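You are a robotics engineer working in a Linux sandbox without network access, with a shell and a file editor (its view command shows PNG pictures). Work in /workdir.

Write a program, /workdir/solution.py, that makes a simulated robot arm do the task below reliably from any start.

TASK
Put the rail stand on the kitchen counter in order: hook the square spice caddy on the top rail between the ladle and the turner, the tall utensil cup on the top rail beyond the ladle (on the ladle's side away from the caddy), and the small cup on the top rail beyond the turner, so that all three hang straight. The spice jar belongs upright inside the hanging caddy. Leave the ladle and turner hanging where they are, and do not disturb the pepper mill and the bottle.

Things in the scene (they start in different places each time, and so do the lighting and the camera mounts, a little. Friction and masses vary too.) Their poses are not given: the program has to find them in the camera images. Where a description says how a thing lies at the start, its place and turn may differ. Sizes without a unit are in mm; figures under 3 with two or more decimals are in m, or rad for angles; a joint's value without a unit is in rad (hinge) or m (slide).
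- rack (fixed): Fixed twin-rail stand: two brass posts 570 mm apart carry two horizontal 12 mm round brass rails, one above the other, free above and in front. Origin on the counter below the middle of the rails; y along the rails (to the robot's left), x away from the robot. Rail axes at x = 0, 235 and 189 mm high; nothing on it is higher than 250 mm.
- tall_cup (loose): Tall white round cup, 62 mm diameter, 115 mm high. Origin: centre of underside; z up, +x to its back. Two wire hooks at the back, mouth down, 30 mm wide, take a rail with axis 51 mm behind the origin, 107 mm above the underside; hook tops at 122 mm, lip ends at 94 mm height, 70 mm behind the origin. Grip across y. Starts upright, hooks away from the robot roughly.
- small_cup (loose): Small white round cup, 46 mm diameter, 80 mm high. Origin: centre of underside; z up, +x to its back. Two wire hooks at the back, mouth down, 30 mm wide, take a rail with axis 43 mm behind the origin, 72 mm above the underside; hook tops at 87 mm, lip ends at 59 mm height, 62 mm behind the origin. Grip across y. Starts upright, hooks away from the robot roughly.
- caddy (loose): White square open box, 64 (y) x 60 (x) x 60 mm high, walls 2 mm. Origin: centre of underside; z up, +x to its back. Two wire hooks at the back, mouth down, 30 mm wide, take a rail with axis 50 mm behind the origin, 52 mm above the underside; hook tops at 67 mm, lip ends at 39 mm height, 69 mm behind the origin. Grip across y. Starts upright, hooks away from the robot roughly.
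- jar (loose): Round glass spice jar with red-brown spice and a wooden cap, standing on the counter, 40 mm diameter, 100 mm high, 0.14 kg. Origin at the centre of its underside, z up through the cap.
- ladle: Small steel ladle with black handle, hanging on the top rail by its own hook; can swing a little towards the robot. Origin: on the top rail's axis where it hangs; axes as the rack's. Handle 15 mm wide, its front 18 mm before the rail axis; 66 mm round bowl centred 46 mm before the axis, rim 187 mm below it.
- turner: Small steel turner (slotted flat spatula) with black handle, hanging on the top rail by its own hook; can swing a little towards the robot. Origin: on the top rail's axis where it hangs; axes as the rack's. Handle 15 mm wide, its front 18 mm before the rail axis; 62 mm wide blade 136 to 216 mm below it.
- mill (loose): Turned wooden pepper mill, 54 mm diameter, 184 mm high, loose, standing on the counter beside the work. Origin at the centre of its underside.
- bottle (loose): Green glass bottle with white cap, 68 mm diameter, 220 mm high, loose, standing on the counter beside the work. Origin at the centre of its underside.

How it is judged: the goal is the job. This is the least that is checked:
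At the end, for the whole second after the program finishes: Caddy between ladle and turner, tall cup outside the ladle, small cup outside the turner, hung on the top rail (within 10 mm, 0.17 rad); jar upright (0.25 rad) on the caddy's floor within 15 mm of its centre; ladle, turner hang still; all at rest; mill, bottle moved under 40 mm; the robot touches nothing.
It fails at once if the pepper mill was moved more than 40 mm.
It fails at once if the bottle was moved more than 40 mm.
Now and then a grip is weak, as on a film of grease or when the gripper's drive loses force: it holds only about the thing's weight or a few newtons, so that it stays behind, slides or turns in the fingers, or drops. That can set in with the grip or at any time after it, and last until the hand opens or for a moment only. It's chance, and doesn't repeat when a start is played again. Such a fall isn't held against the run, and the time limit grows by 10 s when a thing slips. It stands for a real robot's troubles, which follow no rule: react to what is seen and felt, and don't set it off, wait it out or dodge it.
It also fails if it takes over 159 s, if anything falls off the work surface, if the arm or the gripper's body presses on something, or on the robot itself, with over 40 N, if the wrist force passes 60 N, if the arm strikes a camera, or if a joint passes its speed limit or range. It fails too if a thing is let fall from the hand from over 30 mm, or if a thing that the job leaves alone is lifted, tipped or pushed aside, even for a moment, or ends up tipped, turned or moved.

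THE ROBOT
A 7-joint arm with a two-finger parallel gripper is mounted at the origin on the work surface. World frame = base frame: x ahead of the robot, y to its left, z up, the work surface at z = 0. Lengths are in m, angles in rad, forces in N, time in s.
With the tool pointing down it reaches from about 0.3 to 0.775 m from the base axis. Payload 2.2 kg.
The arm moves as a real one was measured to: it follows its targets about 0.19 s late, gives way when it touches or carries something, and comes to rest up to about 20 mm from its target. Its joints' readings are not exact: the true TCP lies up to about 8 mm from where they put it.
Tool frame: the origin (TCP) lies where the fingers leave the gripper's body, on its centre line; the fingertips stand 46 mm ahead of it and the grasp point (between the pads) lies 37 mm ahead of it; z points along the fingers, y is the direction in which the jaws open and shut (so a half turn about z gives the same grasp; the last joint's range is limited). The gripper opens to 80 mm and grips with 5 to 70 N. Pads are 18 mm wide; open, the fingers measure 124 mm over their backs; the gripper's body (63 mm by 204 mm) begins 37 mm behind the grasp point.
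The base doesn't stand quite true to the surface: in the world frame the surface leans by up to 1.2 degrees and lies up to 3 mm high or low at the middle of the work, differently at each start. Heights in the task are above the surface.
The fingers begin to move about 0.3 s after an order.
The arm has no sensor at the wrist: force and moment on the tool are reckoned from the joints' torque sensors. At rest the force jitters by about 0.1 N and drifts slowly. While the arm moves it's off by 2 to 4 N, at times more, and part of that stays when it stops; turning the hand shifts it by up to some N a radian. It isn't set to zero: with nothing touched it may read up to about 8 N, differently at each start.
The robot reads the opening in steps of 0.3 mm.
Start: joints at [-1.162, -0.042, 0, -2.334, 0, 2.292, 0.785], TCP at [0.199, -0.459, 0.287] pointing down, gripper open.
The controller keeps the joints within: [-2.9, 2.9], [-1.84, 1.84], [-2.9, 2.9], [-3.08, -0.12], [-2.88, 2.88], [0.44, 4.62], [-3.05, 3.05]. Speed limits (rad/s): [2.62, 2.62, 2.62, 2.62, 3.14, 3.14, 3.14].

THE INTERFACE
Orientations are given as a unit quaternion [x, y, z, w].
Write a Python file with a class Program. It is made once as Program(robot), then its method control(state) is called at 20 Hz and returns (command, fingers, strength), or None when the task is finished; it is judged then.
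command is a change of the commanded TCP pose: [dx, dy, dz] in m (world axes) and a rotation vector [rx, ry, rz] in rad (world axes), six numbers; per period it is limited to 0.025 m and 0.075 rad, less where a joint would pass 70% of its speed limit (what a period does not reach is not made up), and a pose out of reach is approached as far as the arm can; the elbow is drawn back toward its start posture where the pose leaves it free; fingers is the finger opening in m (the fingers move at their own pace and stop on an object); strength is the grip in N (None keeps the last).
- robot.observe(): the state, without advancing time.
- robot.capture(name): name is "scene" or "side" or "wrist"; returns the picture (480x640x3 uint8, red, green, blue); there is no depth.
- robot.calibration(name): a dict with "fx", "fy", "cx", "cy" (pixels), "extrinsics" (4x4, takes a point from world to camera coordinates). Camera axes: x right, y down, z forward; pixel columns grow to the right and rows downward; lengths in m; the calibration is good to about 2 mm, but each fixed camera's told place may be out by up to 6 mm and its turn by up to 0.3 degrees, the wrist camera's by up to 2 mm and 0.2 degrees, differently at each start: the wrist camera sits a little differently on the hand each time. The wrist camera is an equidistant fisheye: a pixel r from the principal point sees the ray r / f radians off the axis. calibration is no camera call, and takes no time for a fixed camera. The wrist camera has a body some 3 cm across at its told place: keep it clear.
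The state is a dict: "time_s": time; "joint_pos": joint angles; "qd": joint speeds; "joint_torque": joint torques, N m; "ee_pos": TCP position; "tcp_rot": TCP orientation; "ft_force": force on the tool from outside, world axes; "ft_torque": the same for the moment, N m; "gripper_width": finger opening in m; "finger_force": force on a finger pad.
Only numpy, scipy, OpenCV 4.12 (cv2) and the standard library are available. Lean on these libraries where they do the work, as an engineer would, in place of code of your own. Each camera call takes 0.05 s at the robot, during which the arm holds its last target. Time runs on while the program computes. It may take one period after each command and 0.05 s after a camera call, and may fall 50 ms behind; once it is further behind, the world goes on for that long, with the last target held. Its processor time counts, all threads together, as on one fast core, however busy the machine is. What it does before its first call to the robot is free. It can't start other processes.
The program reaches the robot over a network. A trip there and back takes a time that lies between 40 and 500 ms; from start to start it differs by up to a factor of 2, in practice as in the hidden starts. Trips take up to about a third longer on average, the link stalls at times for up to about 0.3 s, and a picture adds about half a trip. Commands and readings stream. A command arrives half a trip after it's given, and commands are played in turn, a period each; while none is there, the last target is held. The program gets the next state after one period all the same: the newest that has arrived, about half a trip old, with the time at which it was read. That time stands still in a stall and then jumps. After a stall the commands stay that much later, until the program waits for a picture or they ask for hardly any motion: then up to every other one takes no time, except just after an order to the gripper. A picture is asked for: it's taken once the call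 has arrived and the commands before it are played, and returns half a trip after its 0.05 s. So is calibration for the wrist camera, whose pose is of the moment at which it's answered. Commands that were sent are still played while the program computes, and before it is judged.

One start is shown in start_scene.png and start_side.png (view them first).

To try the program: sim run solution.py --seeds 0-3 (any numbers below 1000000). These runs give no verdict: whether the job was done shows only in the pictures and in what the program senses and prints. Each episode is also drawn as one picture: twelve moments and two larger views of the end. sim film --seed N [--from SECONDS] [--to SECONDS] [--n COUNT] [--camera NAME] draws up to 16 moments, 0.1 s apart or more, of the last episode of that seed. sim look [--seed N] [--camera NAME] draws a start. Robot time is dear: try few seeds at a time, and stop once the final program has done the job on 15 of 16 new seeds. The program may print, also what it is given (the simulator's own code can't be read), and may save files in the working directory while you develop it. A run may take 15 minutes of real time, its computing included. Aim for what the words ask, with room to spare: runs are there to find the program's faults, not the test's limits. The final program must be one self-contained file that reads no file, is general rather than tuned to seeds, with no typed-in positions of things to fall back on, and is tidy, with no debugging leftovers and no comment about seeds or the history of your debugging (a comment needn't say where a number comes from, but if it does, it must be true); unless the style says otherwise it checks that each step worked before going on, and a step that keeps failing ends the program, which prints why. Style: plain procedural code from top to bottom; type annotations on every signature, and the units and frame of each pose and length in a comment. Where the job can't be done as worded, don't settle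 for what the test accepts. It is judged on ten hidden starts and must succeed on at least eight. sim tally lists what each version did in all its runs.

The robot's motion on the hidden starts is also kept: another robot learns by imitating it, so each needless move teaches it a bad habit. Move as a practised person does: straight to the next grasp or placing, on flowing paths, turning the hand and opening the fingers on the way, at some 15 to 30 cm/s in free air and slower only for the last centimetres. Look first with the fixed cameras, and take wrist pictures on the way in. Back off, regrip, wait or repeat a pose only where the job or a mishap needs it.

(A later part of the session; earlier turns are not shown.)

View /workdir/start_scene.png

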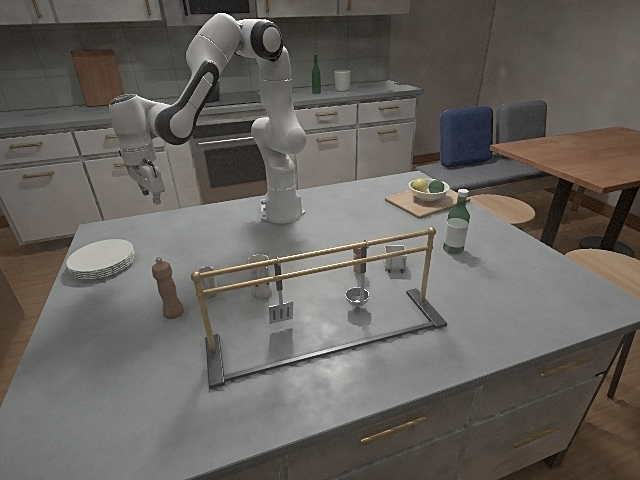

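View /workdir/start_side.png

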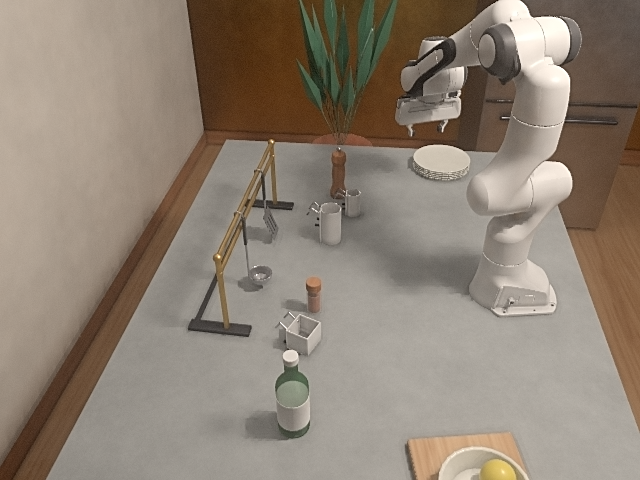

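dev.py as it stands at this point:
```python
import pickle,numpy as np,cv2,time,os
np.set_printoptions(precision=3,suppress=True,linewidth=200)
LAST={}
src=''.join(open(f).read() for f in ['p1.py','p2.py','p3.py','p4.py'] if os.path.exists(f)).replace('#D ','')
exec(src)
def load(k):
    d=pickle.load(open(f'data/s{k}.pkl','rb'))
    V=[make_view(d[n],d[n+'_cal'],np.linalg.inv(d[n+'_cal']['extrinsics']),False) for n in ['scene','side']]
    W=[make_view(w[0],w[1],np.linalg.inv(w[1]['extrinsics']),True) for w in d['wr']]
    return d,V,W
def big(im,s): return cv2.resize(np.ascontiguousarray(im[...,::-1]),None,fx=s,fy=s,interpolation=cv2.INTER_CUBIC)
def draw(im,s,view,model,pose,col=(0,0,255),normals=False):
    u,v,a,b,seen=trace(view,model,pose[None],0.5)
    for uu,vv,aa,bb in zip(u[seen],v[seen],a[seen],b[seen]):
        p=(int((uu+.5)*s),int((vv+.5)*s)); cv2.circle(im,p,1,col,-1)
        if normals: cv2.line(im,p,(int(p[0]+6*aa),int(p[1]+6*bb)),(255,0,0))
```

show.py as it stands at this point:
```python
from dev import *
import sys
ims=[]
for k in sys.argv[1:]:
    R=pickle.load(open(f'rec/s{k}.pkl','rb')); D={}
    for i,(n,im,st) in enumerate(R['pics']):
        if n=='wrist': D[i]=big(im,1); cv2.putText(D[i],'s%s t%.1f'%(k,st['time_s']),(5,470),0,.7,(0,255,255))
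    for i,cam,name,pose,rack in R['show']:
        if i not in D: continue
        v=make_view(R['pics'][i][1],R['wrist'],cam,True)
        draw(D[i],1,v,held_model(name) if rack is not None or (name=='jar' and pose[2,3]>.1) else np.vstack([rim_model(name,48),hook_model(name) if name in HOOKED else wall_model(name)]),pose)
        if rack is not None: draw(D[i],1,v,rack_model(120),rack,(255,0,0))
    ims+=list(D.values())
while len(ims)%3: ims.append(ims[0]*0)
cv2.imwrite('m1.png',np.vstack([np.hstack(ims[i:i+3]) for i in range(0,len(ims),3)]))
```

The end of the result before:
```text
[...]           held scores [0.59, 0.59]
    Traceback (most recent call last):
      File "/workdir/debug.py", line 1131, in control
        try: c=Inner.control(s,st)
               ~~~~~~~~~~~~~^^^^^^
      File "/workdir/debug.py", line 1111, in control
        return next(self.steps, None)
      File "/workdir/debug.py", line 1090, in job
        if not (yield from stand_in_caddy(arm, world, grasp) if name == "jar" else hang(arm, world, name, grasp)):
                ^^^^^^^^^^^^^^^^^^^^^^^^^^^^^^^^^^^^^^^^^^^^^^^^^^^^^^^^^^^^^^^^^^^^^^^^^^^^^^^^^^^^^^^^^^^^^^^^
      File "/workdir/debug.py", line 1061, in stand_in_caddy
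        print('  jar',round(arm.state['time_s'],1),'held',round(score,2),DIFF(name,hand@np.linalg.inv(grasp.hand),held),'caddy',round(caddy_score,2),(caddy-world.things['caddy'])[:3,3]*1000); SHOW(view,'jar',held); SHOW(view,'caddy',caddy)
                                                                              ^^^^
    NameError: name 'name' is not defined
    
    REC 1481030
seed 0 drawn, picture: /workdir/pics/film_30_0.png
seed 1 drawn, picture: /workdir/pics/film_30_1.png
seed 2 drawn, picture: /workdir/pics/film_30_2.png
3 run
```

```bash
cd /workdir; cat > lg.py <<'E'
from dev import *
import sys
np.set_printoptions(precision=1)
R=pickle.load(open(f'rec/s{sys.argv[1]}.pkl','rb'))
for st,w,s,f in R['log']:
    if float(sys.argv[2])<st['time_s']<float(sys.argv[3]): print(round(st['time_s'],2),w[:3]*1000,(st['ee_pos'])*1000,st['ft_force'],f,round(st['gripper_width']*1000,1),round(st['finger_force'],1))
E
python3 lg.py 0 28 30.5; python3 lg.py 1 7.8 10; python3 lg.py 0 15.2 18.1; python3 show.py 0 1; grep -n "" debug.py | wc -l
```

View /workdir/m1.png

```text
28.03 [403.1 215.3  79.5] [402.  215.5  79.3] [-1.2  3.6 -3.3] 0.0 63.8 39.9
28.11 [403.1 215.3  80.1] [402.  215.5  79.3] [-0.9  3.5 -3.5] 0.0 63.8 39.9
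28.15 [403.1 215.3  81.4] [402.  215.5  79.3] [-0.8  3.6 -3.7] 0.0 63.8 39.9
28.17 [403.1 215.3  84.2] [402.  215.5  79.3] [-0.9  3.7 -3.4] 0.0 63.8 39.9
28.23 [403.2 215.1  88.3] [402.1 215.6  79.3] [-0.6  3.6 -4.7] 0.0 64.0 17.5
28.31 [403.4 214.8  94. ] [402.1 215.5  79.2] [-1.   3.6 -3.8] 0.0 64.0 10.0
28.35 [403.9 214.  101.1] [402.1 215.5  79.2] [-0.8  3.5 -3.7] 0.0 64.0 9.8
28.39 [404.7 212.7 109.7] [402.1 215.5  79.2] [-0.7  3.6 -3.7] 0.0 64.0 9.8
28.42 [406.2 210.5 119.4] [402.1 215.5  79.2] [-0.8  3.7 -3.5] 0.0 64.0 9.8
28.42 [408.4 207.  129.7] [402.1 215.5  79.2] [-0.8  3.7 -3.5] 0.0 64.0 9.8
28.42 [411.4 202.3 139.9] [402.1 215.5  79.2] [-0.8  3.7 -3.5] 0.0 64.0 9.8
28.42 [415.2 196.5 149.2] [402.1 215.5  79.2] [-0.8  3.7 -3.5] 0.0 64.0 9.8
28.42 [419.4 189.9 157.6] [402.1 215.5  79.2] [-0.8  3.7 -3.5] 0.0 64.0 9.8
28.7 [424.  182.8 164.9] [402.4 215.7  79.4] [-0.5  3.9 -5.2] 0.0 64.0 9.7
28.75 [428.9 175.2 171.5] [402.9 216.   79.9] [-0.5  4.  -5. ] 0.0 64.0 9.7
28.81 [433.9 167.4 177.4] [404.1 216.5  81.9] [-1.3  4.9 -7.1] 0.0 64.0 9.7
28.85 [439.1 159.4 182.9] [405.  216.9  84.1] [-0.9  4.2 -7.5] 0.0 64.0 9.7
28.91 [444.3 151.3 188.1] [406.2 217.2  88.6] [-0.5  2.8 -5.9] 0.0 64.0 9.7
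28.95 [449.6 143.2 193.1] [407.3 217.1  93.1] [-0.4  2.1 -7.3] 0.0 64.0 9.7
29.0 [454.8 135.1 198. ] [409.  216.4 100.4] [-0.3  2.8 -6.1] 0.0 64.0 9.7
29.05 [460.1 126.9 202.9] [411.5 215.  109.6] [-0.5  3.6 -7.9] 0.0 63.8 9.7
29.07 [465.3 118.7 207.8] [413.1 213.7 114.9] [ 1.   4.5 -7.2] 0.0 62.7 2.5
29.15 [465.3 118.7 207.8] [419.7 207.6 132.2] [-1.   2.6 -6.1] 0.0 47.8 0.0
29.2 [465.3 118.7 207.8] [424.9 201.1 143.9] [-1.1  4.  -4.4] 0.0 37.7 0.0
29.23 [465.3 118.7 207.8] [428.5 195.7 151.1] [-0.2  2.5 -5.3] 0.0 31.1 0.0
29.29 [465.3 118.7 207.8] [434.9 185.1 162.4] [-2.2  2.7 -3.8] 0.0 19.5 0.0
29.35 [465.3 118.7 207.8] [441.  173.6 171.6] [-1.5  2.9 -2.5] 0.0 7.8 0.0
29.4 [465.3 118.7 207.8] [446.  163.7 178. ] [-0.8  2.9 -4.8] 0.0 2.8 0.0
29.44 [465.3 118.7 207.8] [450.1 155.6 182.5] [-1.6  2.5 -4.1] 0.0 1.3 0.0
29.5 [465.3 118.7 207.8] [455.7 144.7 187.8] [-3.3  2.7 -3.8] 0.0 0.5 0.0
29.54 [465.3 118.7 207.8] [459.8 137.3 191.2] [-3.6  4.6 -4.5] 0.0 0.5 0.0
29.59 [465.3 118.7 207.8] [464.6 128.8 195.2] [-3.2  2.2 -6.1] 0.0 0.5 0.0
29.63 [465.3 118.7 207.8] [468.8 122.  198.5] [-2.1  1.5 -5.2] 0.0 0.5 0.0
29.69 [465.3 118.7 207.8] [473.4 115.  202.1] [ 1.5  0.1 -4. ] 0.0 0.5 0.0
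29.73 [465.3 118.7 207.8] [474.6 113.1 203. ] [-0.8  2.3 -3.5] 0.0 0.5 0.0
29.79 [465.3 118.7 207.8] [474.4 113.5 202.9] [-2.3  5.  -4. ] 0.0 0.5 0.0
29.83 [465.3 118.7 207.8] [474.1 114.6 202.9] [-1.6  3.9 -4.3] 0.0 0.5 0.0
29.9 [465.3 118.7 207.8] [473.5 116.5 202.8] [-3.5  4.1 -5.1] 0.0 0.5 0.0
29.95 [465.3 118.7 207.8] [473.2 117.6 202.8] [-2.8  3.2 -3.8] 0.0 0.5 0.0
29.99 [465.3 118.7 207.8] [473.1 118.2 202.8] [-2.3  3.1 -3.8] 0.0 0.5 0.0
30.04 [465.3 118.7 207.8] [473.  118.6 202.8] [-1.7  1.9 -3.9] 0.0 0.5 0.0
30.11 [465.3 118.7 207.8] [472.9 118.8 202.8] [-1.7  1.6 -4. ] 0.0 0.5 0.0
30.15 [465.3 118.7 207.8] [472.9 118.8 202.8] [-1.7  1.8 -3.8] 0.0 0.5 0.0
30.15 [465.3 118.7 207.8] [472.9 118.8 202.8] [-1.7  1.8 -3.8] 0.0 0.5 0.0
30.15 [465.3 118.7 207.8] [472.9 118.8 202.8] [-1.7  1.8 -3.8] 0.0 0.5 0.0
30.15 [465.3 118.7 207.8] [472.9 118.8 202.8] [-1.7  1.8 -3.8] 0.0 0.5 0.0
30.35 [465.3 118.7 207.8] [472.9 118.9 202.8] [-1.1  1.8 -4.2] 0.0 0.5 0.0
30.4 [465.3 118.7 207.8] [472.8 119.  202.8] [-1.1  1.9 -4.1] 0.0 0.5 0.0
30.45 [465.3 118.7 207.8] [472.8 119.1 202.8] [-0.9  1.8 -4.1] 0.0 0.5 0.0
7.83 [514.5   7.3  74.5] [514.7   6.6  75. ] [2.7 1.9 0.2] 0.0 75.1 0.0
7.88 [514.5   7.3  74.5] [514.7   6.6  74.9] [3.1 1.8 0. ] 0.0 71.6 0.0
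7.92 [514.5   7.3  74.5] [514.7   6.5  74.9] [ 2.6  1.9 -0.1] 0.0 67.6 0.7
7.98 [514.5   7.3  74.5] [514.7   6.6  74.8] [2.7 0.7 2.4] 0.0 63.8 40.0
8.02 [514.5   7.3  75.1] [514.8   6.7  74.8] [3.  0.8 1.8] 0.0 63.8 40.0
8.08 [514.5   7.3  76.5] [514.9   6.7  74.8] [2.4 1.2 2.5] 0.0 63.8 40.0
8.13 [514.5   7.3  79.2] [514.9   6.8  74.9] [2.6 1.4 2.6] 0.0 63.8 40.0
8.18 [514.5   7.3  83.3] [515.    6.8  74.9] [3.7 1.5 0.8] 0.0 63.8 23.3
8.23 [514.6   7.3  89. ] [515.    6.8  74.8] [3.3 2.1 0.9] 0.0 64.0 18.1
8.27 [514.7   7.2  96.3] [515.1   6.8  74.8] [2.2 1.7 1.5] 0.0 64.0 17.7
8.3 [514.9   7.  105. ] [515.1   6.8  74.8] [2.1 1.1 2.3] 0.0 64.0 17.5
8.38 [515.3   6.8 115.2] [515.2   6.9  74.8] [2.3 1.3 0.3] 0.0 64.0 17.5
8.43 [516.    6.4 126.6] [515.4   7.   74.9] [ 2.   1.5 -2.3] 0.0 64.0 17.5
8.48 [517.    5.7 138.7] [515.9   7.2  75.4] [ 2.1  1.8 -1.6] 0.0 64.0 17.5
8.52 [518.4   4.8 150.9] [516.4   7.4  76.3] [ 1.2  2.1 -2.9] 0.0 64.0 17.5
8.58 [520.4   3.5 162.8] [518.1   7.4  80.2] [ 1.7  1.7 -4.7] 0.0 64.0 17.5
8.63 [522.9   1.9 174.4] [519.4   7.2  85.5] [ 1.3  2.6 -3.4] 0.0 64.0 17.5
8.67 [525.8  -0.1 185.6] [520.4   6.8  90.2] [ 1.6  1.1 -4.2] 0.0 64.0 17.5
8.73 [528.9  -2.  196.7] [522.8   5.8 102.8] [ 3.2  2.5 -4.8] 0.0 63.8 17.5
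8.78 [532.   -4.  207.7] [524.9   4.7 114.8] [ 2.   3.9 -2.6] 0.0 58.9 0.0
8.83 [532.   -4.  207.7] [527.5   3.6 128.9] [ 1.4  1.7 -1.9] 0.0 49.1 0.0
8.87 [532.   -4.  207.7] [529.3   2.8 138.9] [ 0.8  2.3 -1.6] 0.0 42.3 0.0
8.93 [532.   -4.  207.7] [532.9   1.4 159.4] [ 2.1  1.9 -3.5] 0.0 29.1 0.0
8.98 [532.   -4.  207.7] [535.5   0.6 174.3] [ 2.8  2.3 -1.4] 0.0 19.0 0.0
9.01 [532.   -4.  207.7] [536.8   0.2 181.4] [ 4.7  1.5 -2. ] 0.0 13.9 0.0
9.08 [532.   -4.  207.7] [540.5  -1.3 201.1] [4.4 1.1 0.4] 0.0 3.0 0.0
9.13 [532.   -4.  207.7] [542.4  -2.2 211.1] [4.2 1.4 3.6] 0.0 1.0 0.0
9.18 [532.   -4.  207.7] [542.8  -2.4 215.5] [3.  1.9 1.6] 0.0 0.5 0.0
9.23 [532.   -4.  207.7] [542.7  -2.5 216.7] [3.5 3.  0.7] 0.0 0.5 0.0
9.28 [532.   -4.  207.7] [541.8  -2.5 215.3] [ 1.6  4.7 -0.7] 0.0 0.5 0.0
9.32 [532.   -4.  207.7] [540.9  -2.4 213.6] [1.7 4.  0.3] 0.0 0.5 0.0
9.37 [532.   -4.  207.7] [540.   -2.4 211.9] [ 2.1  2.1 -0.5] 0.0 0.5 0.0
9.43 [532.   -4.  207.7] [539.1  -2.4 209.8] [ 2.4  1.5 -1.4] 0.0 0.5 0.0
9.48 [532.   -4.  207.7] [538.8  -2.3 208.8] [ 3.5  1.  -1.1] 0.0 0.5 0.0
9.53 [532.   -4.  207.7] [538.6  -2.4 208.2] [ 2.8  2.4 -0.3] 0.0 0.5 0.0
9.58 [532.   -4.  207.7] [538.6  -2.4 207.9] [ 2.8  2.8 -0.1] 0.0 0.5 0.0
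9.63 [532.   -4.  207.7] [538.6  -2.6 207.9] [2.8 2.7 0.5] 0.0 0.5 0.0
9.67 [532.   -4.  207.7] [538.6  -2.7 207.9] [3.3 2.6 0.4] 0.0 0.5 0.0
9.73 [532.   -4.  207.7] [538.6  -3.  207.9] [2.9 3.2 1. ] 0.0 0.5 0.0
9.78 [532.   -4.  207.7] [538.6  -3.3 207.9] [1.8 2.6 0.8] 0.0 0.5 0.0
9.82 [532.   -4.  207.7] [538.6  -3.5 207.9] [1.7 2.6 0.5] 0.0 0.5 0.0
9.86 [532.   -4.  207.7] [538.6  -3.6 207.9] [1.5 2.4 0.1] 0.0 0.5 0.0
9.93 [532.   -4.  207.7] [538.6  -3.9 207.9] [ 1.   2.6 -0.1] 0.0 0.5 0.0
9.97 [532.   -4.  207.7] [538.6  -3.9 207.8] [ 0.9  2.3 -0.6] 0.0 0.5 0.0
15.23 [ 533.8 -101.1  182.9] [ 536.4 -102.7  184.6] [-7.8 -3.  -3.3] 0.072 72.1 0.0
15.29 [ 533.6 -101.2  180.8] [ 536.4 -102.6  184.6] [-7.7 -2.9 -3.4] 0.072 72.1 0.0
15.34 [ 533.2 -101.4  177.5] [ 536.4 -102.6  184.5] [-7.8 -3.  -3.7] 0.072 72.1 0.0
15.39 [ 532.8 -101.6  172.8] [ 536.4 -102.5  184.5] [-7.9 -3.2 -3.7] 0.072 72.1 0.0
15.43 [ 532.3 -101.8  167.1] [ 536.4 -102.5  184.5] [-8.  -3.3 -3.9] 0.072 72.1 0.0
15.49 [ 531.8 -102.   160.6] [ 536.5 -102.5  184.6] [-8.6 -3.3 -3.6] 0.072 72.1 0.0
15.54 [ 531.6 -102.1  153.4] [ 536.7 -102.5  184.7] [-8.4 -4.1 -4.3] 0.072 72.1 0.0
15.59 [ 531.5 -102.2  145.9] [ 537.  -102.4  184.7] [-6.7 -3.9 -4.1] 0.072 72.1 0.0
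15.64 [ 531.5 -102.2  138.4] [ 537.  -102.4  184.2] [-4.3 -2.2 -4.6] 0.072 72.1 0.0
15.67 [ 531.5 -102.2  130.9] [ 536.9 -102.4  183.5] [-5.6 -2.4 -4.6] 0.072 72.1 0.0
15.72 [ 531.5 -102.2  123.8] [ 536.4 -102.4  180.9] [-5.5 -1.4 -2.6] 0.072 72.1 0.0
15.78 [ 531.5 -102.2  117.4] [ 535.1 -102.4  174.8] [-8.  -2.6 -4.1] 0.072 72.1 0.0
15.82 [ 531.5 -102.2  112. ] [ 534.2 -102.4  169.6] [-9.4 -3.8 -3.1] 0.072 72.1 0.0
15.88 [ 531.5 -102.2  107.5] [ 533.1 -102.5  162.1] [-7.8 -1.5 -3.5] 0.072 72.1 0.0
15.93 [ 531.5 -102.2  103.9] [ 532.3 -102.6  153.8] [-7.  -0.6 -5.2] 0.072 72.1 0.0
15.98 [ 531.5 -102.2  101. ] [ 531.5 -102.6  143.6] [-8.  -1.8 -4.5] 0.072 72.1 0.0
16.03 [ 531.5 -102.2   98.5] [ 531.  -102.5  134.9] [-5.7 -3.2 -4.1] 0.072 72.1 0.0
16.09 [ 531.5 -102.2   96.6] [ 530.2 -102.3  125. ] [-8.2 -1.5 -4.7] 0.072 72.1 0.0
16.13 [ 531.5 -102.2   94.9] [ 529.5 -102.2  118.5] [-8.3 -3.  -4.6] 0.072 72.1 0.0
16.18 [ 531.5 -102.2   93.7] [ 528.7 -101.9  111.7] [-5.8 -4.2 -4.8] 0.072 72.1 0.0
16.23 [ 531.5 -102.2   92.9] [ 527.9 -101.8  106.2] [-8.1 -2.4 -2.2] 0.072 72.1 0.0
16.29 [ 531.5 -102.2   92.6] [ 527.2 -101.6  101.4] [-8.5 -3.  -4.7] 0.072 72.1 0.0
16.34 [ 531.5 -102.2   92.6] [ 526.8 -101.5   98.6] [-9.2 -3.8 -2.8] 0.072 72.1 0.0
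16.39 [ 531.5 -102.2   92.6] [ 526.7 -101.4   96.8] [-8.7 -3.5 -4.6] 0.072 72.1 0.0
16.4 [ 531.5 -102.2   92.6] [ 526.7 -101.4   96.6] [-8.9 -3.6 -4.9] 0.072 72.1 0.0
16.48 [ 531.5 -102.2   92.6] [ 526.8 -101.4   95.3] [-6.  -2.4 -4.7] 0.072 72.1 0.0
16.53 [ 531.5 -102.2   92.6] [ 527.  -101.5   94.9] [-6.3 -2.9 -5.1] 0.072 72.1 0.0
16.57 [ 531.5 -102.2   92.6] [ 527.2 -101.5   94.9] [-6.2 -2.7 -5. ] 0.072 72.1 0.0
16.62 [ 531.5 -102.2   92.6] [ 527.5 -101.6   95. ] [-7.  -2.5 -4.7] 0.072 72.1 0.0
16.68 [ 531.5 -102.2   92.6] [ 528.  -101.6   95.3] [-7.4 -2.3 -5.1] 0.072 72.1 0.0
16.73 [ 531.5 -102.2   92.6] [ 528.4 -101.7   95.6] [-7.8 -2.1 -5.6] 0.072 72.1 0.0
16.79 [ 531.5 -102.2   92.6] [ 528.9 -101.8   96. ] [-7.5 -2.6 -6.7] 0.072 72.1 0.0
16.83 [ 531.5 -102.2   92.6] [ 529.2 -101.8   96.2] [-7.3 -2.4 -5.5] 0.072 72.1 0.0
16.88 [ 531.5 -102.2   92.6] [ 529.5 -101.9   96.4] [-6.7 -3.1 -4.7] 0.072 72.1 0.0
16.94 [ 531.5 -102.2   92.6] [ 529.9 -102.    96.6] [-6.8 -4.1 -5.7] 0.072 72.1 0.0
16.98 [ 531.5 -102.2   92.6] [ 530.1 -102.1   96.8] [-7.4 -4.3 -5.3] 0.072 72.1 0.0
17.01 [ 531.5 -102.2   92.6] [ 530.3 -102.1   96.9] [-7.  -5.  -4.7] 0.072 72.1 0.0
17.07 [ 531.5 -102.2   92.6] [ 530.5 -102.2   97. ] [-7.  -3.4 -3.8] 0.072 72.1 0.0
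17.11 [ 531.5 -102.2   92.6] [ 530.7 -102.2   97.1] [-7.1 -3.4 -3.4] 0.0 72.1 0.0
17.18 [ 531.5 -102.2   92.6] [ 530.8 -102.2   97. ] [-7.4 -3.2 -4.2] 0.0 72.1 0.0
17.24 [ 531.5 -102.2   92.6] [ 530.9 -102.2   96.8] [-7.7 -3.7 -4.1] 0.0 72.1 0.0
17.28 [ 531.5 -102.2   92.6] [ 530.9 -102.3   96.6] [-7.  -3.8 -4.5] 0.0 72.1 0.0
17.32 [ 531.5 -102.2   92.6] [ 531.  -102.3   96.3] [-7.4 -4.1 -4.6] 0.0 72.1 0.0
17.38 [ 531.5 -102.2   92.6] [ 531.  -102.3   95.9] [-7.  -4.8 -4.5] 0.0 72.1 0.0
17.43 [ 531.5 -102.2   92.6] [ 531.  -102.3   95.6] [-7.5 -5.  -4.3] 0.0 72.1 0.0
17.48 [ 531.5 -102.2   92.6] [ 531.  -102.3   95.3] [-8.3 -6.  -5. ] 0.0 72.1 0.0
17.53 [ 531.5 -102.2   92.6] [ 531.  -102.3   94.9] [-8.4 -6.4 -6. ] 0.0 72.1 0.0
17.57 [ 531.5 -102.2   92.6] [ 531.1 -102.3   94.7] [-8.4 -5.9 -6.6] 0.0 72.1 0.0
17.64 [ 531.5 -102.2   92.6] [ 531.1 -102.3   94.5] [-8.8 -5.9 -7.1] 0.0 72.1 0.0
17.68 [ 531.5 -102.2   92.6] [ 531.2 -102.4   94.4] [-9.2 -5.6 -6.8] 0.0 71.3 0.0
17.74 [ 531.5 -102.2   92.6] [ 531.2 -102.4   94.4] [-9.6 -5.1 -6.5] 0.0 67.3 0.0
17.75 [ 531.5 -102.2   92.6] [ 531.2 -102.4   94.4] [-9.4 -4.9 -6.6] 0.0 66.5 0.0
17.83 [ 531.5 -102.2   92.6] [ 531.3 -102.4   94.4] [-9.5 -4.5 -6.4] 0.0 58.7 0.0
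17.87 [ 531.5 -102.2   92.6] [ 531.3 -102.5   94.4] [-9.4 -4.6 -6.4] 0.0 55.4 0.0
17.93 [ 531.5 -102.2   92.6] [ 531.3 -102.4   94.4] [-8.7 -4.4 -6.1] 0.0 48.8 0.0
17.98 [ 531.5 -102.2   92.6] [ 531.3 -102.4   94.5] [-9.1 -4.6 -6.2] 0.0 45.8 40.0
18.02 [ 531.5 -102.2   93.2] [ 531.4 -102.4   94.4] [-8.8 -4.6 -5.6] 0.0 45.8 40.0
18.08 [ 531.5 -102.2   94.6] [ 531.4 -102.4   94.4] [-8.6 -4.4 -5.3] 0.0 45.8 40.0
1142
```

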